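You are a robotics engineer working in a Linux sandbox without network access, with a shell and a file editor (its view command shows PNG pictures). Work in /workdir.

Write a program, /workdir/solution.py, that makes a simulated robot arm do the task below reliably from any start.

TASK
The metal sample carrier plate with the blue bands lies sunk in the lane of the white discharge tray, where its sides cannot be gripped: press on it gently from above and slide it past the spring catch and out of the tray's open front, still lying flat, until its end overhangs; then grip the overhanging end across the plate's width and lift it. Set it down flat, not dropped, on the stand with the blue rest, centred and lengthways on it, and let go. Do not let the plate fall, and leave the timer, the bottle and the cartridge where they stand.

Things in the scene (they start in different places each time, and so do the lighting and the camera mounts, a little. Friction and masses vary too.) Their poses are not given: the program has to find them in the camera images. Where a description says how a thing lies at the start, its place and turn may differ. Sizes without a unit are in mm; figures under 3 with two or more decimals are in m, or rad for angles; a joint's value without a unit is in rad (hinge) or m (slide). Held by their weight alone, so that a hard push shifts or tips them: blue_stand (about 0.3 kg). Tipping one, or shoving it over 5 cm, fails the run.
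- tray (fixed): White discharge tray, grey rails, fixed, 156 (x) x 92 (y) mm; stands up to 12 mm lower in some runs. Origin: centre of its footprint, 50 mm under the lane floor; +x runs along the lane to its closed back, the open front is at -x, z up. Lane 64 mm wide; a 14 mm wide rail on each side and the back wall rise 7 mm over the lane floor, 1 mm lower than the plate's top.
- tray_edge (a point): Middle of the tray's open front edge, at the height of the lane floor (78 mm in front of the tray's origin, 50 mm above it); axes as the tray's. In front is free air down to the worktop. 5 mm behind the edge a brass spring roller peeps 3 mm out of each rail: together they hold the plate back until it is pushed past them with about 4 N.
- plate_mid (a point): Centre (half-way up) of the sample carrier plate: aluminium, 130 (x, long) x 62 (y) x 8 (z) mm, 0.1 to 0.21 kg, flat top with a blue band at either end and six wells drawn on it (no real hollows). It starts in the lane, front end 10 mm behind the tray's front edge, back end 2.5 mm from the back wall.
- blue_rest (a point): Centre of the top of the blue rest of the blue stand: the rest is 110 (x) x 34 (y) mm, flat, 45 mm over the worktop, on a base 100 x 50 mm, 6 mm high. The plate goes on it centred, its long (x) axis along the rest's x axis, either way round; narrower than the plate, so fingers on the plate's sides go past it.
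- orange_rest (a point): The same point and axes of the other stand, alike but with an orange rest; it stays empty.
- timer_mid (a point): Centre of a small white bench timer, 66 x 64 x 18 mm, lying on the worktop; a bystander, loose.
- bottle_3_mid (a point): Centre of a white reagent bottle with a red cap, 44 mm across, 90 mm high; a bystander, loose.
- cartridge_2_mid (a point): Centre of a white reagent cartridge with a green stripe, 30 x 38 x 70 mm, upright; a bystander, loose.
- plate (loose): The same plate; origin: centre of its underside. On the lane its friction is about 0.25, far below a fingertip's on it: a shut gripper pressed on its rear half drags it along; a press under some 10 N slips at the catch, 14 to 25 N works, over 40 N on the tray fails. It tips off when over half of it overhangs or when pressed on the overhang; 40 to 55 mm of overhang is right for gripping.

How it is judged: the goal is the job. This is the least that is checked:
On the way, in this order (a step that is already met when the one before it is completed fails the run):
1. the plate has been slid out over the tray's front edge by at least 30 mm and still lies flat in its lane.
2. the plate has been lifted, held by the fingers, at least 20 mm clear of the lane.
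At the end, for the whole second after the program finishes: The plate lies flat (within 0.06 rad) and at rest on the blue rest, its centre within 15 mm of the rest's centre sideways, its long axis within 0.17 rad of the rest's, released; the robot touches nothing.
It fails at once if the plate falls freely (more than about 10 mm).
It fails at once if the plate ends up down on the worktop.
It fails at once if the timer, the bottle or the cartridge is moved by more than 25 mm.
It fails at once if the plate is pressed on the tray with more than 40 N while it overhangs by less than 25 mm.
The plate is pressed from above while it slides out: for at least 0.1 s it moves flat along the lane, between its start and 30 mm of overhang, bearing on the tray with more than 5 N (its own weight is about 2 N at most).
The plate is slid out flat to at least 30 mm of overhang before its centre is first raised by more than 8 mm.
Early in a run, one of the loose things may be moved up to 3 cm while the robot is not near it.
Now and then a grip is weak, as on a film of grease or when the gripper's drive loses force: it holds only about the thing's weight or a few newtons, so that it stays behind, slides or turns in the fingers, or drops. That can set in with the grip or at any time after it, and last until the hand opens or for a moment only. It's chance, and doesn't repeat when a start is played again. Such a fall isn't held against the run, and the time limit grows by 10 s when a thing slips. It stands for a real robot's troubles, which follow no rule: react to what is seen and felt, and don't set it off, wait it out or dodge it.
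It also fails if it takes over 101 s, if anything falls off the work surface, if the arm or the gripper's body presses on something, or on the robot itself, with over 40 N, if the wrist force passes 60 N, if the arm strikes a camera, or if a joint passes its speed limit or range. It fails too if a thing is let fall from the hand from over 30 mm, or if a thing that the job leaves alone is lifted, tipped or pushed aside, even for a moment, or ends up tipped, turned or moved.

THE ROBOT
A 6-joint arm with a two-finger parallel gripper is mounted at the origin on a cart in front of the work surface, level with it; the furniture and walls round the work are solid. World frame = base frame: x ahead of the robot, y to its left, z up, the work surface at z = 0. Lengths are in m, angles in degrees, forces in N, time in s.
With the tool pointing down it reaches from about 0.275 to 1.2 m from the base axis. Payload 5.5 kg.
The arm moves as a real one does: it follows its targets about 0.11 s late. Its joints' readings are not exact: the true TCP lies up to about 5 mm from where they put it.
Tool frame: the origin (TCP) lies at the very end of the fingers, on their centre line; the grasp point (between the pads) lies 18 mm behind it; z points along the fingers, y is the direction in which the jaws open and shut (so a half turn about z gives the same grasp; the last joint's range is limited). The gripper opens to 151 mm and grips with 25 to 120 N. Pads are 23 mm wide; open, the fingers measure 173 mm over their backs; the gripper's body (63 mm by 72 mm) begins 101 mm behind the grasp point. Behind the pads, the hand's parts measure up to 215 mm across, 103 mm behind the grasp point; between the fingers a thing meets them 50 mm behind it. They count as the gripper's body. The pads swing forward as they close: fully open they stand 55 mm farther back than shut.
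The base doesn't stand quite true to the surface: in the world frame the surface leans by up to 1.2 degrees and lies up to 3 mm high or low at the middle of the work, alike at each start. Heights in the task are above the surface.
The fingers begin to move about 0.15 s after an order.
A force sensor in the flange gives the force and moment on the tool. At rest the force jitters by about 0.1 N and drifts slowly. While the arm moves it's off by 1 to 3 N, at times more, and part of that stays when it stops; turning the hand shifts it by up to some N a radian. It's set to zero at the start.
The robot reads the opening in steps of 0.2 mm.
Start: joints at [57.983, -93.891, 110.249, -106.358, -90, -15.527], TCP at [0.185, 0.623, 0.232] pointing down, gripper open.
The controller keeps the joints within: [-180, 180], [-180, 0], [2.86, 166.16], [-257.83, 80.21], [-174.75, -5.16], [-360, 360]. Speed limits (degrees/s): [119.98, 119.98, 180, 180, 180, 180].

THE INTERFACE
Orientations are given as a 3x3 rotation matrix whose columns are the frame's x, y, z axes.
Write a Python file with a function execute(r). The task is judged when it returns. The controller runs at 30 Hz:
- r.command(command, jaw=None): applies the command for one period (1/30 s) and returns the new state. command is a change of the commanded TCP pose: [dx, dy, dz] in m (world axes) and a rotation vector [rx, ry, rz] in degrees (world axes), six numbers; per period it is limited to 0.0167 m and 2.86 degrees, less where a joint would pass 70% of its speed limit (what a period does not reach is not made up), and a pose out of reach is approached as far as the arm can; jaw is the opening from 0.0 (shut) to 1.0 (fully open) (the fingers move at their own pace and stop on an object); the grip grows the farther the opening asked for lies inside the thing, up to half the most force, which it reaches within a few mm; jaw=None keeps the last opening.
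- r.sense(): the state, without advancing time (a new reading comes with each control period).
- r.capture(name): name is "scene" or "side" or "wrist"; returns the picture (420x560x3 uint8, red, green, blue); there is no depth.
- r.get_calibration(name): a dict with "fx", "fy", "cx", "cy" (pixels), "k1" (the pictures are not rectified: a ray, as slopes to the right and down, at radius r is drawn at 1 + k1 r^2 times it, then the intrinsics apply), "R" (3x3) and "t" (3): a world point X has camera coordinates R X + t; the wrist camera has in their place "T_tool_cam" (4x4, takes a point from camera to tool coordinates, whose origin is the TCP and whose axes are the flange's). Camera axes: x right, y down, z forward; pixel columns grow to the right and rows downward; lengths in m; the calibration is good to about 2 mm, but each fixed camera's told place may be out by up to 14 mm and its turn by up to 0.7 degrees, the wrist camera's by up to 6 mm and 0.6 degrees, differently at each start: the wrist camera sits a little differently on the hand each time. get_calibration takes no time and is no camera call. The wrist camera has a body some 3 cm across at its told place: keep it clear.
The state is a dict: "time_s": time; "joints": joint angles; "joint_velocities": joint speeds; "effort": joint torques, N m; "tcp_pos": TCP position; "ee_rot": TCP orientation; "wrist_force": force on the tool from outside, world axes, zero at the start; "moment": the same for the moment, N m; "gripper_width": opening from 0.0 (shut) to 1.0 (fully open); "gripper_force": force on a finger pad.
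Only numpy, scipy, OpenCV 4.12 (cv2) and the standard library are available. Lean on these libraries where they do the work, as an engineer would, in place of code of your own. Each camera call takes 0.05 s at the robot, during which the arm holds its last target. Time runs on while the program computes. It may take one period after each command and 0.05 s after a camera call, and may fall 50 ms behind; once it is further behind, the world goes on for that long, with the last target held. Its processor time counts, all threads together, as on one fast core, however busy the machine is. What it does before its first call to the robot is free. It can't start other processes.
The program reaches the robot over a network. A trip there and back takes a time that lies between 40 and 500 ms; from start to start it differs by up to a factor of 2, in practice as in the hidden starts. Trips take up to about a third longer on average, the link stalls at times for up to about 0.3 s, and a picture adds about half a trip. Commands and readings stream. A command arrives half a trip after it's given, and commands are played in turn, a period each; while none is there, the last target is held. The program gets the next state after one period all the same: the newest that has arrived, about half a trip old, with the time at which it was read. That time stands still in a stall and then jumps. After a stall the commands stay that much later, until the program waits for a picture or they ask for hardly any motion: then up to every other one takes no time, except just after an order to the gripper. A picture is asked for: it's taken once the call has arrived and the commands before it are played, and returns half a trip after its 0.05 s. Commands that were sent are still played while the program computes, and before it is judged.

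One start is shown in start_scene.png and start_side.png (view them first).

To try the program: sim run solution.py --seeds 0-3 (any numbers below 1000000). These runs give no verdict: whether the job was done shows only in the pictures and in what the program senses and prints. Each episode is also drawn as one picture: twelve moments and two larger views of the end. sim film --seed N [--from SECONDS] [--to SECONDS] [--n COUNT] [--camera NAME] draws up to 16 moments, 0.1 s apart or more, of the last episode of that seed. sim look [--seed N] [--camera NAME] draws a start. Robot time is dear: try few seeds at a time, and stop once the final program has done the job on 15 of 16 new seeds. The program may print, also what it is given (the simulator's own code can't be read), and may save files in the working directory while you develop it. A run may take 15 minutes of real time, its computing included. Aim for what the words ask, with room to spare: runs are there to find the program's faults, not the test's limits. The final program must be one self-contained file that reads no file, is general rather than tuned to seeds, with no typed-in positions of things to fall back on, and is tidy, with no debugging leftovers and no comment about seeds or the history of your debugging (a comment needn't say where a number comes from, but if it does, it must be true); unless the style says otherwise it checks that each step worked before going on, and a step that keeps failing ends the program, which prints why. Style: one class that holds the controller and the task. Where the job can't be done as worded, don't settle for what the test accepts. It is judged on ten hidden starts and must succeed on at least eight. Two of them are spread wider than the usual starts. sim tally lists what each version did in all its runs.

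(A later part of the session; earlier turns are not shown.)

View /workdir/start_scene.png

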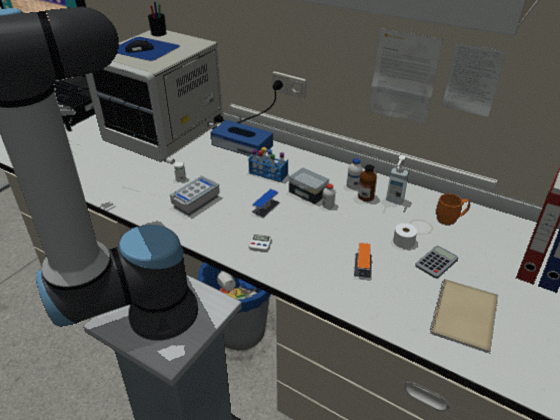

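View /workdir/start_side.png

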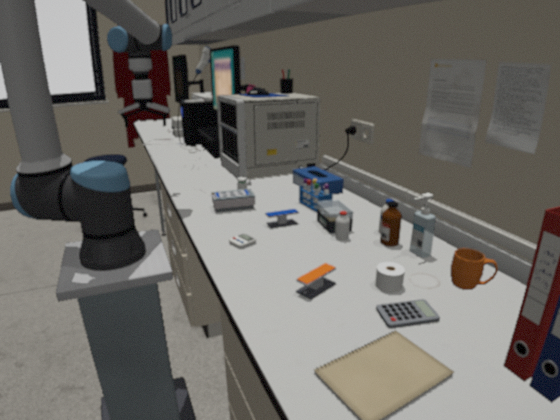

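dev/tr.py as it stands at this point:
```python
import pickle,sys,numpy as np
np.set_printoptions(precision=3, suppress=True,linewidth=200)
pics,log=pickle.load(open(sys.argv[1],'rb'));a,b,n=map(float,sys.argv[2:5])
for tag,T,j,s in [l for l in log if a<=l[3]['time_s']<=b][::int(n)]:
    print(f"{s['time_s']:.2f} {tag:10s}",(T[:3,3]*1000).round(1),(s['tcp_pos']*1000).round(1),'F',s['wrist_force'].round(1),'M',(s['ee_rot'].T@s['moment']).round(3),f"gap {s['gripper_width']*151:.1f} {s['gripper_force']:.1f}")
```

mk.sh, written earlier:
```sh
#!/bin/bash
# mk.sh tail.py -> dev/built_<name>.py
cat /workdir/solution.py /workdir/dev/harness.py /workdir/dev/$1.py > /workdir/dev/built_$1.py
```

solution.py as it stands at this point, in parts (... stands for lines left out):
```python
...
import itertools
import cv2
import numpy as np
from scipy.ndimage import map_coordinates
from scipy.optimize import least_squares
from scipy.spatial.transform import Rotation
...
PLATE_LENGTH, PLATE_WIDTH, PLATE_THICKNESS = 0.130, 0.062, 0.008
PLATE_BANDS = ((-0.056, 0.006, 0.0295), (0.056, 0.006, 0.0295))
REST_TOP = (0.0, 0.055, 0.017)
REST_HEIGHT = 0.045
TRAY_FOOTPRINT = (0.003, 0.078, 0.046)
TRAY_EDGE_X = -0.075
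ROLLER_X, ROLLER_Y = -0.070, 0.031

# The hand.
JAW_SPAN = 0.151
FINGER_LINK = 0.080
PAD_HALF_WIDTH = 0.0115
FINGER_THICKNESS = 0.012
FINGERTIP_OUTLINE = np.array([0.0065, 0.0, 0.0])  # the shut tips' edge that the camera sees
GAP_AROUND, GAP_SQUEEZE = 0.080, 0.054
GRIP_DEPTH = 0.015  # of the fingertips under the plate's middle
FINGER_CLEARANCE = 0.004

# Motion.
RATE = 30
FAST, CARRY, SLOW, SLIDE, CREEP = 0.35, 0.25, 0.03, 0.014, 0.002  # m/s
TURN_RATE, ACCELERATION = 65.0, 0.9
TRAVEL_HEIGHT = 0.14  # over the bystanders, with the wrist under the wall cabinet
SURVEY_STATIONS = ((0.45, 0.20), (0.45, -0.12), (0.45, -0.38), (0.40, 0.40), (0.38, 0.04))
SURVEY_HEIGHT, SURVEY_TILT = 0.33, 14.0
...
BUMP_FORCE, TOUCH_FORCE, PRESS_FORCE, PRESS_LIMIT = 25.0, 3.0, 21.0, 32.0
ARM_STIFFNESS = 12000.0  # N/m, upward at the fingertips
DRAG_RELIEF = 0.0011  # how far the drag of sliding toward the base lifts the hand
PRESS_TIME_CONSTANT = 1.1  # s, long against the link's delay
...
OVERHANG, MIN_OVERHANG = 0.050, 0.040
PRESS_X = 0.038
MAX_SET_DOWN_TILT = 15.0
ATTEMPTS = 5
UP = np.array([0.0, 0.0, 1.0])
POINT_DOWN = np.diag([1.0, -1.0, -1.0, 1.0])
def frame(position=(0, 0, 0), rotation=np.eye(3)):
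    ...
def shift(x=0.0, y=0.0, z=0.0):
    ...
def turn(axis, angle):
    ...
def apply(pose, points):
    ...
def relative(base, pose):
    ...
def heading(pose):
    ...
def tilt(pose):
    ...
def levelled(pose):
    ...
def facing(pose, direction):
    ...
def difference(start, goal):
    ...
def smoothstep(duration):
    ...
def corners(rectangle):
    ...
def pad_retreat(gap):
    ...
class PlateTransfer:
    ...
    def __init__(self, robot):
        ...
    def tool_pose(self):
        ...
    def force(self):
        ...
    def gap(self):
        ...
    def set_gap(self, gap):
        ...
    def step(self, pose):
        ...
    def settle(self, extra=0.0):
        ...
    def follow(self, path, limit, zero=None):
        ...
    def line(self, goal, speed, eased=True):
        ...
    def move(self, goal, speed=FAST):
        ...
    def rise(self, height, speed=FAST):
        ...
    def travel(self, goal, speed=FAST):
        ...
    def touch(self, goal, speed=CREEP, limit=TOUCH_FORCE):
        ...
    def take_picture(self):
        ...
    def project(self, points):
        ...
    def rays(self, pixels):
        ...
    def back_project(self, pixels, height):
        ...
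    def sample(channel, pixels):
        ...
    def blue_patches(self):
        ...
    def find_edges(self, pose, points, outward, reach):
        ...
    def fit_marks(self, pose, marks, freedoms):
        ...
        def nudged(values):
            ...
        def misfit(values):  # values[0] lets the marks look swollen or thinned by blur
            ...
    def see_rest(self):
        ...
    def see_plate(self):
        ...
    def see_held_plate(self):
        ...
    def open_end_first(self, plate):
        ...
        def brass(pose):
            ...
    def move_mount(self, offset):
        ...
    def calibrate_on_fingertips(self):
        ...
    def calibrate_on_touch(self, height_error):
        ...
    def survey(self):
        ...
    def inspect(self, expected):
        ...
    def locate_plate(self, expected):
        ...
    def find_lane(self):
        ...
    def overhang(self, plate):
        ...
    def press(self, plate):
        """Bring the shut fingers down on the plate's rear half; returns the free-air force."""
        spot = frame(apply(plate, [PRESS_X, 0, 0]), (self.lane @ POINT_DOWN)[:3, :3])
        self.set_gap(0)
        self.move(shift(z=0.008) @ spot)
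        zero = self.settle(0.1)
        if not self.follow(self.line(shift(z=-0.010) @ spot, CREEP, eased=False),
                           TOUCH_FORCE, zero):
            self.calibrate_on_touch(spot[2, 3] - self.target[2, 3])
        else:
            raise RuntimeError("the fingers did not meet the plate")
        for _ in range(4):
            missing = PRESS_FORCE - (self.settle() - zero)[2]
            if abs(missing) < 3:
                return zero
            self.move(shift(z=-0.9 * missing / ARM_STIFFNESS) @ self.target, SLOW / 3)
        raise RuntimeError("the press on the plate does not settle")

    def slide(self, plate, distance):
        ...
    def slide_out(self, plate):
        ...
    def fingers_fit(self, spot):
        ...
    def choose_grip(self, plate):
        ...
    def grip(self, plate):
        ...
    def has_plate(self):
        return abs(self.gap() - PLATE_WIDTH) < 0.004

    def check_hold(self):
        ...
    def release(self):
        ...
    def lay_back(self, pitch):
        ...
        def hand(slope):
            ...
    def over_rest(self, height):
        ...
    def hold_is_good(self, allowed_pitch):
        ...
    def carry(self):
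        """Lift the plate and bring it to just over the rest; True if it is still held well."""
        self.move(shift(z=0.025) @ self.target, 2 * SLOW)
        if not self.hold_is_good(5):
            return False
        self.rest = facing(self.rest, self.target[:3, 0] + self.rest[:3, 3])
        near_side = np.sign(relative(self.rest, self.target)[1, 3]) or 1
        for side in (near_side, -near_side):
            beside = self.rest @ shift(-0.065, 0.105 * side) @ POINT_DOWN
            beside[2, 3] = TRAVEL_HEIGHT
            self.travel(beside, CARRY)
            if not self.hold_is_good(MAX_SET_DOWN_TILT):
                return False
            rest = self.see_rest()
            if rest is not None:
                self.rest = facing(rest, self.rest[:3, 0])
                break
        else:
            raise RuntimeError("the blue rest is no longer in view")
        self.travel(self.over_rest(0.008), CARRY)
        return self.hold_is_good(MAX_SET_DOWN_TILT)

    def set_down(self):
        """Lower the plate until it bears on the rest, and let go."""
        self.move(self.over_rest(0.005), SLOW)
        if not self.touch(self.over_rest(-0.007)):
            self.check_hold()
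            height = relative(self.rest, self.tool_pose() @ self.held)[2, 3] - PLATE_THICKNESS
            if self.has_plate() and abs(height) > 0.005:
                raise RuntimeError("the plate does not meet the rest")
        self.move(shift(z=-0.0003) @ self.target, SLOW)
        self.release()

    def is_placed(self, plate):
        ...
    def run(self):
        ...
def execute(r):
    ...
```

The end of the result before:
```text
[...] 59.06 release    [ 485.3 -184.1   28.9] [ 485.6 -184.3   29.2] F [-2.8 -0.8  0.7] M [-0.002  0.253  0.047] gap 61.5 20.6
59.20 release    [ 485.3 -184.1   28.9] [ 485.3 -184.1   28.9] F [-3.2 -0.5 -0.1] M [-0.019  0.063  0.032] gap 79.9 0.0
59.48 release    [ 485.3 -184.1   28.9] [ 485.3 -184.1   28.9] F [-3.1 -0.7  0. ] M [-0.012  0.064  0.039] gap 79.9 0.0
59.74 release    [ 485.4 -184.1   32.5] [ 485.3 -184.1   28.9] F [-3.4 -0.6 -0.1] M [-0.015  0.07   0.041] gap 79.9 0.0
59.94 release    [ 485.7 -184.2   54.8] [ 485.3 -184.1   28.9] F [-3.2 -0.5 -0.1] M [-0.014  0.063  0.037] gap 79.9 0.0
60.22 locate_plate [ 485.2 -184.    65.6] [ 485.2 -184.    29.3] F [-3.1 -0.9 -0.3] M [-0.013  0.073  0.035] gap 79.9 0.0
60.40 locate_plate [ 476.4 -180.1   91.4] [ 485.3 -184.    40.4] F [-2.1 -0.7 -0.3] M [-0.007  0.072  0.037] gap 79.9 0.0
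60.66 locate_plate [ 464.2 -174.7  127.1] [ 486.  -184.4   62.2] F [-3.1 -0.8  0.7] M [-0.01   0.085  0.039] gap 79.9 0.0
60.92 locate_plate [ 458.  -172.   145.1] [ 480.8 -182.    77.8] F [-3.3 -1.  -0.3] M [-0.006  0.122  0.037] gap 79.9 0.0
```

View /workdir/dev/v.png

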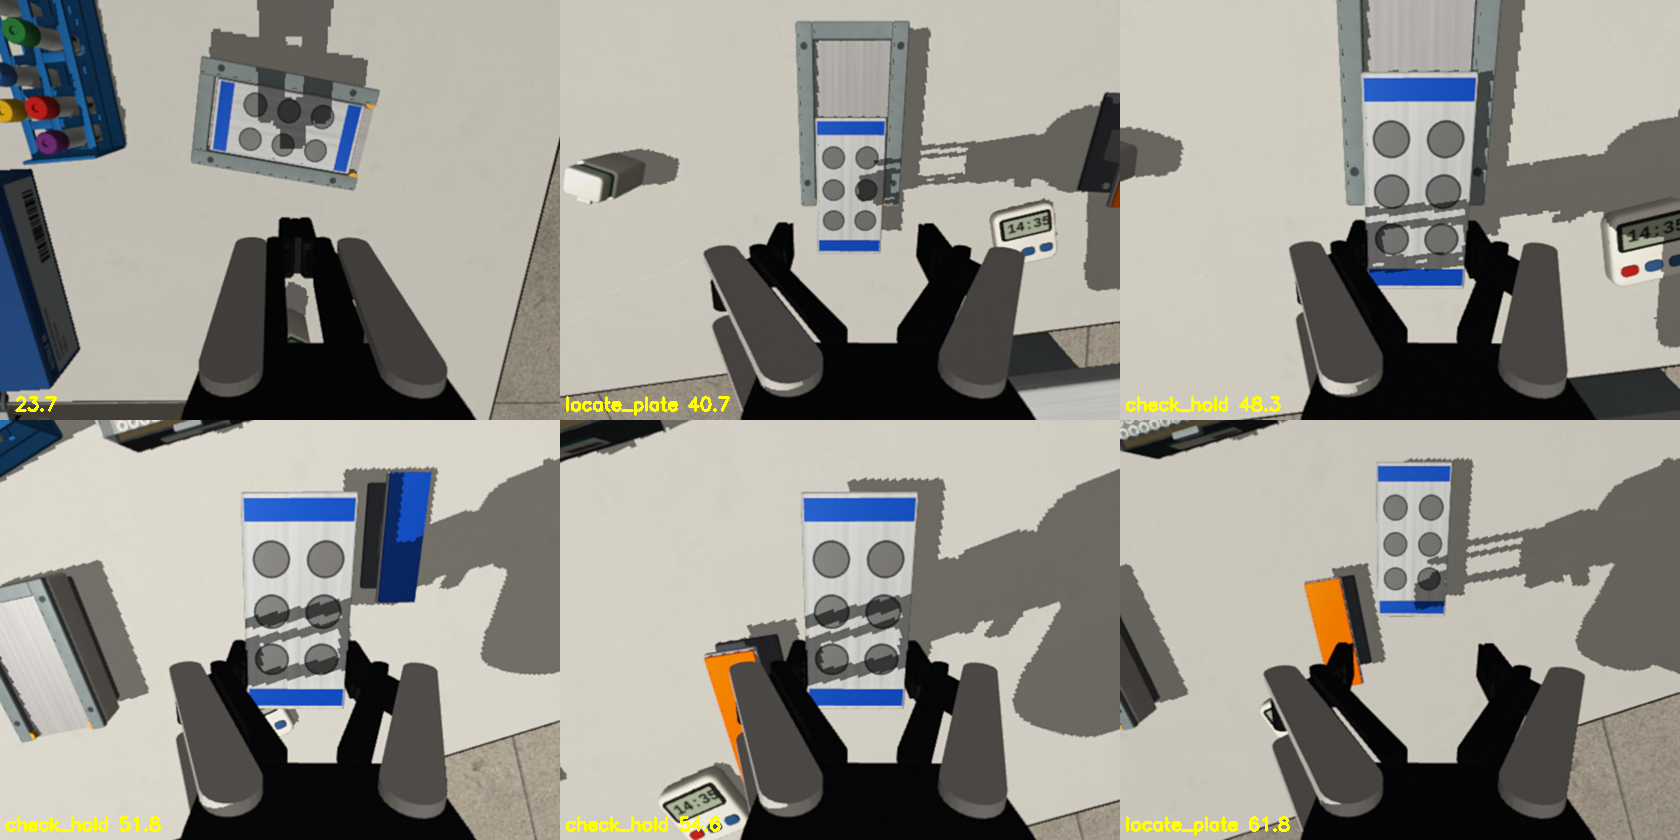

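```bash
cd /workdir; python3 - <<'E'
s=open('solution.py').read()
def rep(a,b):
    global s
    assert s.count(a)==1,a
    s=s.replace(a,b)
rep("np.array([0.0065, 0.0, 0.0])","np.array([0.011, 0.0, 0.0])")
a=s.index("        if not self.follow(self.line(shift(z=-0.010) @ spot");b=s.index("        raise RuntimeError(\"the press on")
s=s[:a]+'''        if self.follow(self.line(shift(z=-0.010) @ spot, CREEP, eased=False), TOUCH_FORCE, zero):
            raise RuntimeError("the fingers did not meet the plate")
        missing = PRESS_FORCE - TOUCH_FORCE
        for _ in range(8):
            self.move(shift(z=-0.9 * missing / ARM_STIFFNESS) @ self.target, SLOW)
            missing = PRESS_FORCE - (self.settle() - zero)[2]
            if abs(missing) < 3:
                self.calibrate_on_touch(spot[2, 3] - self.state["tcp_pos"][2])
                return zero
'''+s[b:]
rep("return abs(self.gap() - PLATE_WIDTH) < 0.004","return GAP_SQUEEZE + 0.003 < self.gap() < PLATE_WIDTH + 0.004")
rep("self.travel(self.over_rest(0.008), CARRY)","self.travel(self.over_rest(0.014), CARRY)")
rep("self.move(self.over_rest(0.005), SLOW)","self.move(self.over_rest(0.006), SLOW)")
rep("if not self.touch(self.over_rest(-0.007)):","if not self.touch(self.over_rest(-0.007), 0.8 * CREEP):")
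open('solution.py','w').write(s)
E
dev/mk.sh full; sim run dev/built_full.py --seeds 4-9
```

```text
seed 4: ran (41.33 s, 0.24 s of it while the program computed)
  peaks (forces smoothed over 0.04 s; joint_speed as a share of its limit): {'wrist_N': 20.65, 'joint_speed': 0.46}
  printed:
      5.2-  5.2 see_rest: [ 632.9 -226.5   42.2] yaw -6.7 tilt 0.0 
      0.0-  5.2 survey: [570.8 100.6  55.8] yaw -10.3 tilt 0.0 
      7.6-  7.6 calibrate_on_fingertips: None [-1.1 -0.3  0. ]
      0.0-  7.6 find_lane: None 
     11.9- 11.9 calibrate_on_touch: None [ 0.6 -0.5 -5.5]
      7.6- 11.9 press: [0.8055 5.8552 0.44  ] 
      7.6- 17.8 slide: None 
     17.8- 19.4 locate_plate: [511.7 111.1  56.9] yaw -10.4 tilt 0.0 overhang 0.04910344602059202 on rest [-160.   321.    14.7] yaw -3.7 tilt 0.0
     20.7- 23.7 touch: False [480.3 116.9  31.7] yaw -10.4 tilt 180.0 goal [480.3 116.9  31.7] yaw -10.4 tilt 180.0
     19.4- 24.8 grip: True 
     25.4- 26.2 check_hold: -0.6156196093818587 [ 32.2  -0.3 -25.4] yaw -0.1 tilt 179.4 gap 60.0 F 64
     28.7- 29.4 check_hold: -0.5404569033304653 [ 32.2  -0.3 -25.3] yaw -0.1 tilt 179.5 gap 60.0 F 64
     29.4- 29.4 see_rest: [ 634.5 -225.8   45.9] yaw -6.9 tilt 0.0 
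     31.1- 31.9 check_hold: -0.5281036825312124 [ 32.2  -0.3 -25.3] yaw -0.2 tilt 179.5 gap 60.0 F 64
     32.3- 36.6 touch: True [ 602.4 -222.2   30.4] yaw -7.0 tilt 179.5 goal [ 602.3 -222.1   22. ] yaw -7.0 tilt 179.5
     36.7- 38.2 release: None 
     31.9- 38.2 set_down: None 
     38.2- 39.8 locate_plate: [ 634.3 -226.    55.8] yaw -6.8 tilt 0.0 overhang None on rest [-0.2 -0.2  9.8] yaw 0.1 tilt 0.0
    The plate lies on the blue rest.
    /workdir/dev/r_22228212_1363.pkl delay 0.6834000000000003
seed 5: ran (42.7 s, 0.24 s of it while the program computed)
  peaks (forces smoothed over 0.04 s; joint_speed as a share of its limit): {'wrist_N': 21.45, 'joint_speed': 0.46}
  printed:
      5.2-  5.2 see_rest: [ 521.7 -352.8   43.1] yaw -18.7 tilt 0.0 
      0.0-  5.2 survey: [500.6 152.7  50.8] yaw -1.1 tilt 0.0 
      7.6-  7.6 calibrate_on_fingertips: None [-3.1 -2.3  0. ]
      0.0-  7.6 find_lane: None 
     12.9- 12.9 calibrate_on_touch: None [-2.1 -2.5 -3.4]
      7.6- 12.9 press: [ 4.1546 -1.4215  0.3855] 
      7.6- 18.8 slide: None 
     18.8- 20.4 locate_plate: [438.2 156.7  50. ] yaw -0.8 tilt 0.0 overhang 0.049075212701791215 on rest [-242.3  455.9    6.8] yaw 17.8 tilt 0.0
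     21.8- 24.7 touch: False [406.2 157.2  24.7] yaw -0.8 tilt 180.0 goal [406.2 157.2  24.7] yaw -0.8 tilt 180.0
     20.4- 25.9 grip: True 
     26.6- 27.4 check_hold: -0.5827378969828009 [ 31.8  -0.5 -25.7] yaw 0.1 tilt 179.4 gap 60.0 F 64
     30.7- 31.5 check_hold: -0.5413320037593995 [ 31.8  -0.5 -25.6] yaw 0.1 tilt 179.5 gap 60.0 F 64
     31.5- 31.5 see_rest: [ 493.7 -337.9   43.8] yaw -18.6 tilt 0.0 
     33.1- 33.9 check_hold: -0.6119478918273239 [ 31.7  -0.5 -25.7] yaw 0.1 tilt 179.4 gap 60.0 F 64
     34.4- 38.1 touch: True [ 463.2 -328.2   28.7] yaw -18.6 tilt 179.4 goal [ 463.2 -328.2   19.5] yaw -18.6 tilt 179.4
     38.2- 39.6 release: None 
     33.9- 39.6 set_down: None 
     39.6- 41.2 locate_plate: [ 493.5 -338.8   54.4] yaw -18.7 tilt 0.0 overhang None on rest [ 0.2 -1.  10.6] yaw -0.1 tilt 0.0
    The plate lies on the blue rest.
    /workdir/dev/r_22229306_1360.pkl delay 0.775
seed 6: ran (48.13 s, 0.28 s of it while the program computed)
  peaks (forces smoothed over 0.04 s; joint_speed as a share of its limit): {'wrist_N': 20.54, 'joint_speed': 0.33}
  printed:
      3.1-  3.1 see_rest: [ 425.9 -197.    40.2] yaw 9.7 tilt 0.0 
      0.0-  3.1 survey: [538.3 158.4  55.5] yaw 3.8 tilt 0.0 
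      5.3-  5.3 calibrate_on_fingertips: None [ 3.1 -2.6 -0. ]
      0.0-  5.3 find_lane: None 
     15.1- 15.1 calibrate_on_touch: None [ 1.8 -2.4  3.9]
      5.3- 15.1 press: [ 2.5237 -4.9715  0.3663] 
      5.3- 21.1 slide: None 
     21.1- 23.0 locate_plate: [481.8 156.8  48.9] yaw 3.7 tilt 0.0 overhang 0.04906822859491575 on rest [114.6 339.4   8.7] yaw -6.0 tilt 0.0
     24.3- 28.0 touch: False [449.8 154.7  23.7] yaw 3.7 tilt 180.0 goal [449.8 154.7  23.7] yaw 3.7 tilt 180.0
     23.0- 29.5 grip: True 
     30.1- 31.2 check_hold: -0.43113767489211496 [ 32.4  -0.3 -25.1] yaw -0.0 tilt 179.6 gap 60.0 F 64
     33.8- 34.8 check_hold: -0.3874868680186818 [ 32.4  -0.3 -25.1] yaw -0.0 tilt 179.6 gap 60.0 F 64
     34.8- 34.8 see_rest: [ 449.8 -192.5   43.4] yaw 10.1 tilt 0.0 
     36.7- 37.8 check_hold: -0.424746454157252 [ 32.4  -0.3 -25.2] yaw -0.0 tilt 179.6 gap 60.0 F 64
     38.2- 42.8 touch: True [ 417.8 -198.5   27.8] yaw 10.1 tilt 179.6 goal [ 417.8 -198.5   19.4] yaw 10.1 tilt 179.6
     43.0- 44.7 release: None 
     37.8- 44.7 set_down: None 
     44.7- 46.5 locate_plate: [ 449.1 -192.7   52.9] yaw 10.2 tilt 0.0 overhang None on rest [-0.8 -0.1  9.5] yaw 0.0 tilt 0.0
    The plate lies on the blue rest.
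    /workdir/dev/r_22232302_1361.pkl delay 0.9334000000000003
seed 7: ran (43.33 s, 0.15 s of it while the program computed)
  peaks (forces smoothed over 0.04 s; joint_speed as a share of its limit): {'wrist_N': 21.12, 'joint_speed': 0.33}
  printed:
      2.9-  2.9 see_rest: [ 453.5 -102.1   43.1] yaw -16.2 tilt 0.0 
      0.0-  2.9 survey: [434.8 286.1  53.7] yaw -3.2 tilt 0.0 
      5.2-  5.2 calibrate_on_fingertips: None [2.4 0.9 0. ]
      0.0-  5.2 find_lane: None 
     12.9- 12.9 calibrate_on_touch: None [2.1 1.  1. ]
      5.2- 12.9 press: [-0.7848 -3.7835  0.0633] 
      5.2- 18.8 slide: None 
     18.8- 20.5 locate_plate: [379.4 290.4  52.1] yaw -3.3 tilt 0.0 overhang 0.04906892540687784 on rest [-180.6  356.3    9. ] yaw 12.8 tilt 0.0
     21.8- 25.0 touch: False [347.5 292.3  26.9] yaw -3.3 tilt 180.0 goal [347.5 292.3  26.9] yaw -3.3 tilt 180.0
     20.5- 26.4 grip: True 
     27.1- 27.9 check_hold: -0.3356552704321797 [ 32.6  -0.4 -25.1] yaw -0.5 tilt 179.7 gap 60.0 F 64
     30.6- 31.5 check_hold: -0.21134411409626022 [ 32.6  -0.4 -25. ] yaw -0.5 tilt 179.8 gap 60.0 F 64
     31.5- 31.5 see_rest: [ 440.8 -108.5   42.3] yaw -15.9 tilt 0.0 
     33.2- 34.1 check_hold: -0.264308766074523 [ 32.5  -0.4 -25. ] yaw -0.5 tilt 179.7 gap 60.0 F 64
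     34.5- 38.5 touch: True [409.3 -99.7  27.4] yaw -16.4 tilt 179.7 goal [409.3 -99.7  18.5] yaw -16.4 tilt 179.7
     38.6- 40.0 release: None 
     34.1- 40.0 set_down: None 
     40.0- 41.8 locate_plate: [ 440.  -109.1   52.7] yaw -15.9 tilt 0.0 overhang None on rest [-0.6 -0.7 10.3] yaw 0.0 tilt 0.0
    The plate lies on the blue rest.
    /workdir/dev/r_22229278_1362.pkl delay 0.8499999999999958
seed 8: ran (50.14 s, 0.3 s of it while the program computed)
  peaks (forces smoothed over 0.04 s; joint_speed as a share of its limit): {'wrist_N': 21.21, 'joint_speed': 0.46}
  printed:
      5.7-  5.7 see_rest: [ 506.9 -263.8   46.7] yaw -17.6 tilt 0.0 
      0.0-  5.7 survey: [527.7 265.6  50.3] yaw 23.6 tilt 0.0 
      8.6-  8.6 calibrate_on_fingertips: None [3.1 0.9 0. ]
      0.0-  8.6 find_lane: None 
     16.7- 16.7 calibrate_on_touch: None [2.9 0.9 0.8]
      8.6- 16.7 press: [-2.9036  4.9106  0.2176] 
      8.6- 22.8 slide: None 
     22.8- 24.6 locate_plate: [476.6 243.   48. ] yaw 23.3 tilt 0.0 overhang 0.04874619325239306 on rest [-181.9  474.     1.3] yaw 40.9 tilt 0.0
     26.0- 29.4 touch: False [447.3 230.3  22.8] yaw 23.3 tilt 180.0 goal [447.3 230.3  22.8] yaw 23.3 tilt 180.0
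     24.6- 30.8 grip: True 
     31.4- 32.7 check_hold: -0.5204592827253818 [ 32.3  -0.3 -22.1] yaw 0.2 tilt 179.5 gap 59.7 F 67
     35.9- 37.0 check_hold: -0.47323953187501516 [ 32.4  -0.3 -22.1] yaw 0.1 tilt 179.5 gap 59.7 F 67
     37.0- 37.0 see_rest: [ 511.2 -263.3   45.1] yaw -17.6 tilt 0.0 
     38.7- 39.8 check_hold: -0.4584320115221193 [ 32.4  -0.3 -22. ] yaw 0.1 tilt 179.5 gap 59.7 F 67
     40.2- 45.0 touch: True [ 480.1 -253.9   32.3] yaw -17.4 tilt 179.5 goal [ 480.1 -253.9   24.3] yaw -17.4 tilt 179.5
     45.1- 46.8 release: None 
     39.8- 46.8 set_down: None 
     46.8- 48.6 locate_plate: [ 510.4 -264.5   54.4] yaw -17.6 tilt 0.0 overhang None on rest [-0.4 -1.3  9.3] yaw -0.1 tilt 0.0
    The plate lies on the blue rest.
    /workdir/dev/r_22267756_1393.pkl delay 0.9083000000000055
seed 9: ran (49.08 s, 0.24 s of it while the program computed)
  peaks (forces smoothed over 0.04 s; joint_speed as a share of its limit): {'wrist_N': 21.85, 'joint_speed': 0.46}
  printed:
      5.4-  5.4 see_rest: [ 560.5 -329.9   56. ] yaw -26.2 tilt 0.0 
      0.0-  5.4 survey: [484.3 251.4  54.1] yaw 23.4 tilt 0.0 
      8.2-  8.2 calibrate_on_fingertips: None [ 1.  -3.7  0. ]
      0.0-  8.2 find_lane: None 
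     16.3- 16.3 calibrate_on_touch: None [ 0.6 -3.6  1.2]
      8.2- 16.3 press: [-2.375  -2.4531 -0.0942] 
      8.2- 22.3 slide: None 
     22.3- 24.1 locate_plate: [428.9 232.7  50.1] yaw 23.1 tilt 0.0 overhang 0.049384644357779534 on rest [-366.7  446.5   -5.9] yaw 49.3 tilt 0.0
     25.5- 28.9 touch: False [399.5 220.1  24.8] yaw 23.1 tilt 180.0 goal [399.5 220.1  24.8] yaw 23.1 tilt 180.0
     24.1- 30.3 grip: True 
     30.9- 31.9 check_hold: -0.8097097914410267 [ 31.3  -0.7 -26.1] yaw -0.1 tilt 179.2 gap 60.0 F 64
     35.4- 36.5 check_hold: -0.7469441840901799 [ 31.3  -0.7 -26.1] yaw -0.1 tilt 179.3 gap 60.0 F 64
     36.5- 36.5 see_rest: [ 562.4 -328.7   46. ] yaw -26.3 tilt 0.0 
     38.1- 39.1 check_hold: 5.783566460230257 [ 31.7  -0.7 -21.3] yaw -0.1 tilt 174.2 gap 59.7 F 69
     39.4- 44.1 touch: True [ 535.9 -316.4   30.4] yaw -26.3 tilt 174.2 goal [ 535.8 -316.3   22.6] yaw -26.3 tilt 174.2
     44.2- 45.7 release: None 
     39.1- 45.7 set_down: None 
     45.7- 47.5 locate_plate: [ 563.1 -330.1   55.1] yaw -26.3 tilt 0.0 overhang None on rest [ 1.2 -0.9  9.1] yaw 0.0 tilt 0.0
    The plate lies on the blue rest.
    /workdir/dev/r_22268679_1396.pkl delay 0.9082999999999984
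seed 4 drawn, picture: /workdir/pics/film_15_4.png
seed 5 drawn, picture: /workdir/pics/film_15_5.png
seed 6 drawn, picture: /workdir/pics/film_15_6.png
seed 7 drawn, picture: /workdir/pics/film_15_7.png
seed 8 drawn, picture: /workdir/pics/film_15_8.png
seed 9 drawn, picture: /workdir/pics/film_15_9.png
6 run
```

```bash
cd /workdir; python3 dev/tr.py dev/r_22267756_1393.pkl 29.8 33 2; echo; python3 dev/tr.py dev/r_22268679_1396.pkl 36.4 39.6 1
```

```text
29.82 grip       [447.3 230.3  22.8] [447.3 230.3  22.8] F [-3.1  5.1  0.2] M [-0.013  0.001  0.068] gap 79.9 0.0
29.88 grip       [447.3 230.3  22.8] [447.3 230.3  22.8] F [-3.   5.1  0.2] M [-0.022 -0.018  0.065] gap 79.9 0.0
29.95 grip       [447.3 230.3  22.8] [447.3 230.3  22.8] F [-2.9  5.   0.2] M [-0.004 -0.011  0.074] gap 79.9 0.0
29.99 grip       [447.3 230.3  22.8] [447.3 230.3  22.8] F [-2.8  5.1  0.3] M [-0.016 -0.012  0.07 ] gap 79.9 0.0
30.04 grip       [447.3 230.3  22.8] [447.3 230.3  22.8] F [-2.8  4.9  0.1] M [-0.018 -0.01   0.072] gap 79.9 0.0
30.11 grip       [447.3 230.3  22.8] [447.3 230.3  22.8] F [-2.8  4.9  0.2] M [-0.015 -0.01   0.072] gap 79.9 0.0
30.18 grip       [447.3 230.3  22.8] [447.3 230.3  22.8] F [-2.9  5.1  0. ] M [-0.002  0.008  0.077] gap 71.0 0.0
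30.18 grip       [447.3 230.3  22.8] [447.3 230.3  22.8] F [-2.9  5.1 -0.1] M [-0.017  0.004  0.067] gap 69.7 0.0
30.25 grip       [447.3 230.3  22.8] [447.3 230.3  22.8] F [-9.   3.2 14.8] M [ 0.488 -2.007  0.03 ] gap 60.2 62.0
30.32 grip       [447.3 230.3  22.8] [447.6 230.4  23.1] F [-5.5  4.6  7.8] M [ 0.38  -0.818  0.046] gap 60.2 62.1
30.46 grip       [447.3 230.3  22.8] [447.6 230.4  23.1] F [-5.2  4.7  7.6] M [ 0.366 -0.775  0.035] gap 60.2 62.2
30.52 grip       [447.3 230.3  22.8] [447.6 230.4  23.1] F [-5.2  4.6  7.5] M [ 0.37  -0.763  0.042] gap 60.2 62.2
30.57 grip       [447.3 230.3  22.8] [447.6 230.4  23.1] F [-5.3  4.7  7.6] M [ 0.364 -0.767  0.044] gap 60.2 62.2
30.64 grip       [447.3 230.3  22.8] [447.6 230.4  23.1] F [-5.2  4.6  7.7] M [ 0.358 -0.763  0.053] gap 60.2 62.2
30.71 grip       [447.3 230.3  22.8] [447.6 230.4  23.1] F [-5.2  4.8  7.7] M [ 0.345 -0.766  0.04 ] gap 60.2 62.2
30.73 grip       [447.3 230.3  22.8] [447.6 230.4  23.1] F [-5.1  4.8  7.5] M [ 0.354 -0.769  0.043] gap 60.2 62.2
30.75 grip       [447.3 230.3  22.8] [447.6 230.4  23.1] F [-5.1  4.8  7.6] M [ 0.363 -0.76   0.041] gap 60.2 62.2
30.82 grip       [447.3 230.3  22.8] [447.6 230.4  23.1] F [-5.2  4.8  7.6] M [ 0.364 -0.769  0.042] gap 60.2 62.2
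30.88            [447.3 230.3  23. ] [447.6 230.4  23.1] F [-5.3  4.8  7.5] M [ 0.372 -0.761  0.064] gap 60.2 62.2
31.08            [447.3 230.3  24.5] [447.6 230.4  23.1] F [-5.3  4.6  7.5] M [ 0.361 -0.747  0.043] gap 60.2 62.2
31.12            [447.3 230.3  27.1] [447.6 230.4  23.1] F [-5.2  4.9  7.8] M [ 0.357 -0.762  0.032] gap 60.2 62.2
31.18            [447.3 230.3  30.5] [447.6 230.4  23.1] F [-5.1  4.6  7.6] M [ 0.363 -0.754  0.042] gap 60.2 62.2
31.25            [447.3 230.3  34.3] [447.6 230.4  23.1] F [-5.3  4.5  7.5] M [ 0.364 -0.776  0.038] gap 60.2 62.2
31.29            [447.3 230.3  38.2] [447.6 230.4  23.1] F [-5.2  4.8  7.7] M [ 0.353 -0.764  0.04 ] gap 60.2 62.2
31.29            [447.3 230.3  41.9] [447.6 230.4  23.1] F [-5.2  4.8  7.7] M [ 0.353 -0.764  0.04 ] gap 60.2 62.2
31.35            [447.3 230.3  44.9] [447.6 230.4  23.1] F [-5.3  4.9  7.6] M [ 0.354 -0.767  0.047] gap 60.2 62.2
31.42            [447.3 230.3  47. ] [447.6 230.4  23.1] F [-2.8  5.3  3.4] M [0.193 0.094 0.036] gap 60.0 63.6
31.58 check_hold [447.3 230.3  47.8] [447.1 230.3  24.9] F [-2.1  5.5 -0.7] M [ 0.07  -0.015  0.068] gap 61.7 9.5
31.65 check_hold [447.3 230.3  47.8] [447.1 230.3  27.3] F [-2.7  5.9 -2.2] M [ 0.116 -0.051  0.045] gap 59.7 67.3
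31.76 check_hold [447.3 230.3  47.8] [447.  230.3  32.6] F [-2.8  5.4 -1.5] M [ 0.109 -0.098  0.056] gap 59.7 67.3
31.82 check_hold [447.3 230.3  47.8] [447.1 230.3  36.2] F [-2.7  5.4 -1.7] M [-0.032 -0.035  0.072] gap 59.7 67.3
32.77            [447.3 230.3  47.8] [447.1 230.3  47.7] F [-2.9  5.  -1.9] M [-0.024 -0.036  0.076] gap 59.7 67.3
32.81            [447.3 230.3  49.6] [447.1 230.3  47.7] F [-3.   5.  -1.8] M [-0.029 -0.052  0.071] gap 59.7 67.3
32.88            [447.3 230.3  54.6] [447.1 230.3  47.6] F [-2.9  5.1 -2. ] M [-0.029 -0.054  0.077] gap 59.7 67.3
32.94            [447.3 230.3  62.2] [447.1 230.3  47.7] F [-2.9  5.  -1.9] M [-0.028 -0.039  0.079] gap 59.7 67.3

36.45            [ 548.6 -207.   140. ] [ 548.5 -206.9  139.9] F [-5.4 -2.2 -1.4] M [-0.012  0.001 -0.113] gap 60.0 64.1
36.45            [ 548.5 -207.4  140. ] [ 548.5 -206.9  139.9] F [-5.4 -2.2 -1.4] M [-0.012  0.001 -0.113] gap 60.0 64.1
36.45            [ 548.3 -208.8  140. ] [ 548.5 -206.9  139.9] F [-5.4 -2.2 -1.4] M [-0.012  0.001 -0.113] gap 60.0 64.1
36.59            [ 548.  -210.9  140. ] [ 548.5 -206.9  139.9] F [-5.3 -2.1 -1.4] M [-0.013  0.011 -0.109] gap 60.0 64.1
36.62            [ 547.6 -213.9  140. ] [ 548.5 -206.9  139.9] F [-5.2 -2.  -1.5] M [-0.007  0.004 -0.113] gap 60.0 64.1
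36.66            [ 547.2 -217.4  140. ] [ 548.5 -206.9  139.9] F [-5.2 -2.1 -1.4] M [-0.009  0.006 -0.1  ] gap 60.0 64.1
36.69            [ 546.6 -221.6  140. ] [ 548.5 -206.9  139.9] F [-5.1 -2.  -1.4] M [-0.015  0.004 -0.101] gap 60.0 64.1
36.73            [ 545.9 -226.3  140. ] [ 548.5 -206.9  139.9] F [-5.5 -2.  -1.6] M [-0.016 -0.005 -0.11 ] gap 60.0 64.1
36.76            [ 545.2 -231.4  140. ] [ 548.5 -206.9  139.9] F [-5.3 -2.1 -1.7] M [-0.006  0.001 -0.108] gap 60.0 64.1
36.77            [ 544.5 -236.9  140. ] [ 548.5 -206.9  139.9] F [-5.2 -2.2 -1.3] M [ 0.002 -0.008 -0.116] gap 60.0 64.1
36.80            [ 543.7 -242.7  140. ] [ 548.5 -206.9  139.9] F [-5.5 -2.2 -1.6] M [-0.003  0.012 -0.098] gap 60.0 64.1
36.83            [ 542.9 -248.7  140. ] [ 548.5 -206.9  139.9] F [-5.4 -2.  -1.5] M [ 0.004  0.007 -0.118] gap 60.0 64.1
36.87            [ 542.  -254.9  140. ] [ 548.5 -206.9  139.9] F [-5.2 -2.2 -1.4] M [ 0.002  0.001 -0.11 ] gap 60.0 64.1
36.90            [ 541.2 -261.1  140. ] [ 548.5 -206.9  139.9] F [-5.2 -1.9 -1.5] M [-0.001  0.004 -0.105] gap 60.0 64.1
36.93            [ 540.3 -267.3  140. ] [ 548.5 -206.9  139.9] F [-5.3 -2.1 -1.3] M [-0.001  0.013 -0.106] gap 60.0 64.1
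36.93            [ 539.4 -273.5  140. ] [ 548.5 -206.9  139.9] F [-5.3 -2.1 -1.3] M [-0.001  0.013 -0.106] gap 60.0 64.1
36.96            [ 538.6 -279.5  140. ] [ 548.5 -206.9  139.9] F [-5.3 -1.8 -1.2] M [ 0.032 -0.01  -0.104] gap 60.0 64.1
36.99            [ 537.8 -285.3  140. ] [ 548.5 -207.1  139.9] F [-5.1 -1.4 -1.2] M [ 0.13  -0.035 -0.113] gap 60.0 64.1
37.02            [ 537.1 -290.8  140. ] [ 548.4 -207.8  139.9] F [-4.8 -0.9 -1.1] M [ 0.186 -0.073 -0.112] gap 60.0 64.1
37.06            [ 536.4 -295.9  140. ] [ 548.2 -209.1  139.9] F [-4.8 -1.1 -1. ] M [ 0.216 -0.086 -0.115] gap 60.0 64.1
37.09            [ 535.7 -300.6  140. ] [ 547.9 -211.   139.9] F [-5.1 -0.6 -1. ] M [ 0.216 -0.092 -0.107] gap 60.0 64.1
37.12            [ 535.2 -304.8  140. ] [ 547.6 -212.9  139.9] F [-4.8 -0.8 -1.3] M [ 0.212 -0.083 -0.101] gap 60.0 64.1
37.15            [ 534.7 -308.4  140. ] [ 547.2 -216.1  139.9] F [-5.5 -0.7 -0.9] M [ 0.191 -0.086 -0.104] gap 60.0 64.1
37.18            [ 534.3 -311.3  140. ] [ 546.7 -219.8  139.9] F [-4.7 -1.  -1.3] M [ 0.18  -0.061 -0.11 ] gap 60.0 64.1
37.22            [ 534.  -313.4  140. ] [ 546.2 -224.   139.9] F [-5.3 -2.7 -2.2] M [-0.032  0.05  -0.115] gap 60.0 64.1
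37.25            [ 533.8 -314.8  140. ] [ 545.6 -228.4  139.9] F [-4.6 -1.7 -1.4] M [ 0.146 -0.049 -0.1  ] gap 60.0 64.1
37.28            [ 533.7 -315.3  140. ] [ 544.9 -233.2  139.9] F [-4.6 -0.2 -0.6] M [ 0.154 -0.039 -0.118] gap 60.0 64.1
37.32            [ 533.7 -315.3  139.5] [ 544.2 -238.5  139.9] F [-4.9 -0.6 -1.6] M [ 0.104 -0.025 -0.107] gap 60.0 64.1
37.35            [ 533.7 -315.3  138.2] [ 543.5 -244.1  139.9] F [-5.4 -1.8 -1. ] M [ 0.082 -0.03  -0.113] gap 60.0 64.1
37.38            [ 533.7 -315.3  136.1] [ 542.7 -250.   139.9] F [-4.7 -2.  -1.1] M [ 0.059  0.004 -0.122] gap 60.0 64.1
37.42            [ 533.7 -315.3  133.3] [ 541.8 -256.   139.9] F [-5.7 -3.9 -1.6] M [-0.305  0.11  -0.102] gap 60.0 64.1
37.45            [ 533.7 -315.3  129.8] [ 541.2 -261.   140. ] F [-5.2 -5.5 -0.9] M [-0.643  0.266 -0.103] gap 60.0 64.1
37.58            [ 533.7 -315.3  125.8] [ 539.2 -274.4  139.9] F [-5.2 -0.9 -2.2] M [ 0.182 -0.057 -0.095] gap 60.0 64.1
37.61            [ 533.7 -315.3  121.3] [ 538.6 -279.5  139.9] F [-5.  -2.8 -2.2] M [ 0.062 -0.009 -0.103] gap 60.0 64.1
37.64            [ 533.7 -315.3  116.4] [ 537.9 -284.9  139.9] F [-4.9 -2.1 -1.7] M [-0.034  0.051 -0.104] gap 60.0 64.1
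37.69            [ 533.7 -315.3  111.1] [ 536.8 -292.7  139.9] F [-5.  -3.1 -1.1] M [-0.105  0.084 -0.1  ] gap 60.0 64.1
37.73            [ 533.7 -315.3  105.6] [ 536.2 -297.5  139.9] F [-4.9 -2.4 -1.6] M [-0.155  0.089 -0.103] gap 60.0 64.1
37.76            [ 533.7 -315.3   99.9] [ 535.6 -301.8  139.9] F [-5.3 -2.7 -1.5] M [-0.182  0.1   -0.108] gap 60.0 64.1
37.79            [ 533.7 -315.3   94.1] [ 535.  -305.7  139.9] F [-5.  -2.7 -1.5] M [-0.211  0.118 -0.101] gap 60.0 64.1
37.83            [ 533.7 -315.3   88.2] [ 534.6 -308.9  139.9] F [-4.9 -4.1 -1.7] M [-0.24   0.121 -0.107] gap 60.0 64.1
37.83            [ 533.7 -315.3   82.4] [ 534.5 -309.6  139.9] F [-4.7 -3.5 -1.9] M [-0.232  0.126 -0.091] gap 60.0 64.1
37.84            [ 533.7 -315.3   76.7] [ 534.4 -310.2  139.9] F [-4.8 -3.4 -1.8] M [-0.233  0.137 -0.106] gap 60.0 64.1
37.88            [ 533.7 -315.3   71.2] [ 534.1 -312.4  139.9] F [-5.5 -3.5 -1.3] M [-0.232  0.116 -0.097] gap 60.0 64.1
37.91            [ 533.7 -315.3   65.9] [ 533.9 -313.7  139.8] F [-5.5 -3.1 -0.8] M [-0.207  0.102 -0.103] gap 60.0 64.1
37.94            [ 533.7 -315.3   61. ] [ 533.8 -314.6  139.6] F [-5.  -2.9 -0.5] M [-0.12   0.108 -0.108] gap 60.0 64.1
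37.98            [ 533.7 -315.3   56.5] [ 533.8 -315.   138.8] F [-4.6 -2.7  0.1] M [-0.06   0.066 -0.11 ] gap 60.0 64.1
38.01            [ 533.7 -315.3   52.5] [ 533.8 -315.3  137.5] F [-5.4 -2.2 -0. ] M [-0.039  0.044 -0.116] gap 60.0 64.1
38.02            [ 533.7 -315.3   49. ] [ 533.9 -315.3  137.1] F [-5.3 -2.6 -0. ] M [-0.029  0.048 -0.114] gap 60.0 64.1
38.02            [ 533.7 -315.3   46.2] [ 533.9 -315.3  137.1] F [-5.3 -2.6 -0. ] M [-0.029  0.048 -0.114] gap 60.0 64.1
38.03            [ 533.7 -315.3   44.1] [ 533.9 -315.4  136.1] F [-5.3 -2.7  0.1] M [-0.018  0.053 -0.109] gap 60.0 64.1
38.07            [ 533.7 -315.3   42.8] [ 533.9 -315.4  133.5] F [-4.9 -2.5  0. ] M [-0.018  0.035 -0.094] gap 60.0 64.1
38.10 check_hold [ 533.7 -315.3   42.3] [ 533.9 -315.5  130.3] F [-5.7 -2.8 -0.2] M [-0.011  0.056 -0.11 ] gap 60.0 64.1
38.13 check_hold [ 533.7 -315.3   42.3] [ 533.9 -315.4  126.6] F [-5.5 -2.7  0. ] M [ 0.009  0.026 -0.107] gap 61.1 32.4
38.17 check_hold [ 533.7 -315.3   42.3] [ 533.9 -315.4  122.2] F [-5.5 -1.5 -0. ] M [-0.01   0.068 -0.096] gap 61.5 14.8
38.32 check_hold [ 533.7 -315.3   42.3] [ 533.8 -315.3   98.6] F [-4.6 -2.  -0.4] M [ 0.002  0.05  -0.115] gap 59.7 69.5
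38.35 check_hold [ 533.7 -315.3   42.3] [ 533.8 -315.3   92.8] F [-4.2 -2.1  0.1] M [ 0.001  0.033 -0.104] gap 59.7 69.5
38.38 check_hold [ 533.7 -315.3   42.3] [ 533.8 -315.3   87.1] F [-4.6 -1.5  0.3] M [-0.004  0.03  -0.108] gap 59.7 69.5
38.42 check_hold [ 533.7 -315.3   42.3] [ 533.7 -315.3   81.3] F [-5.3 -2.  -1.4] M [-0.005  0.046 -0.108] gap 59.7 69.5
38.45 check_hold [ 533.7 -315.3   42.3] [ 533.7 -315.2   75.7] F [-5.4 -1.9 -1.6] M [-0.005  0.033 -0.104] gap 59.7 69.5
39.10 set_down   [ 533.7 -315.3   42.3] [ 533.6 -315.2   42.2] F [-5.1 -2.1 -1.3] M [-0.017  0.042 -0.099] gap 59.7 69.5
39.10 set_down   [ 533.8 -315.3   42.2] [ 533.6 -315.2   42.2] F [-5.1 -2.1 -1.3] M [-0.017  0.042 -0.099] gap 59.7 69.5
39.12 set_down   [ 533.9 -315.3   41.7] [ 533.6 -315.2   42.2] F [-5.  -2.3 -1.2] M [-0.003  0.032 -0.105] gap 59.7 69.5
39.15 set_down   [ 534.1 -315.4   41.1] [ 533.6 -315.2   42.2] F [-4.9 -2.2 -1.2] M [-0.008  0.036 -0.11 ] gap 59.7 69.5
39.18 set_down   [ 534.3 -315.6   40.3] [ 533.6 -315.2   42.2] F [-5.  -2.3 -1.2] M [-0.01   0.047 -0.101] gap 59.7 69.5
39.22 set_down   [ 534.6 -315.7   39.4] [ 533.6 -315.2   42.2] F [-5.  -2.3 -1.2] M [ 0.013  0.044 -0.098] gap 59.7 69.5
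39.25 set_down   [ 534.9 -315.8   38.5] [ 533.6 -315.2   42.2] F [-4.9 -2.2 -1.1] M [ 0.004  0.052 -0.104] gap 59.7 69.5
39.28 set_down   [ 535.2 -316.    37.6] [ 533.6 -315.2   42.2] F [-4.9 -2.2 -1.1] M [-0.012  0.059 -0.101] gap 59.7 69.5
39.32 set_down   [ 535.4 -316.1   36.8] [ 533.6 -315.2   42.2] F [-5.2 -2.  -1.1] M [ 0.006  0.041 -0.101] gap 59.7 69.5
39.35 set_down   [ 535.6 -316.2   36.2] [ 533.6 -315.2   42.2] F [-4.9 -2.1 -1.1] M [-0.012  0.05  -0.103] gap 59.7 69.5
39.38 set_down   [ 535.7 -316.3   35.8] [ 533.6 -315.2   42.2] F [-5.1 -2.3 -1.3] M [-0.01   0.048 -0.102] gap 59.7 69.5
39.42 touch      [ 535.8 -316.3   35.6] [ 533.6 -315.2   42.2] F [-5.  -2.2 -1.2] M [-0.017  0.045 -0.112] gap 59.7 69.5
39.45 touch      [ 535.8 -316.3   35.6] [ 533.6 -315.2   42.2] F [-5.  -2.1 -1.2] M [-0.012  0.034 -0.101] gap 59.7 69.5
39.46 touch      [ 535.8 -316.3   35.6] [ 533.6 -315.2   42.2] F [-5.  -2.2 -1.2] M [-0.012  0.025 -0.105] gap 59.7 69.5
39.49 touch      [ 535.8 -316.3   35.6] [ 533.6 -315.2   42.2] F [-5.  -2.4 -1.3] M [-0.009  0.034 -0.107] gap 59.7 69.5
39.52 touch      [ 535.8 -316.3   35.6] [ 533.6 -315.2   42.2] F [-5.1 -2.3 -1.3] M [-0.004  0.047 -0.106] gap 59.7 69.5
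39.56 touch      [ 535.8 -316.3   35.6] [ 533.6 -315.2   42.2] F [-5.  -2.  -1.3] M [-0.016  0.042 -0.114] gap 59.7 69.5
39.59 touch      [ 535.8 -316.3   35.6] [ 533.6 -315.2   42.2] F [-4.9 -2.2 -1.3] M [ 0.003  0.032 -0.108] gap 59.7 69.5
```

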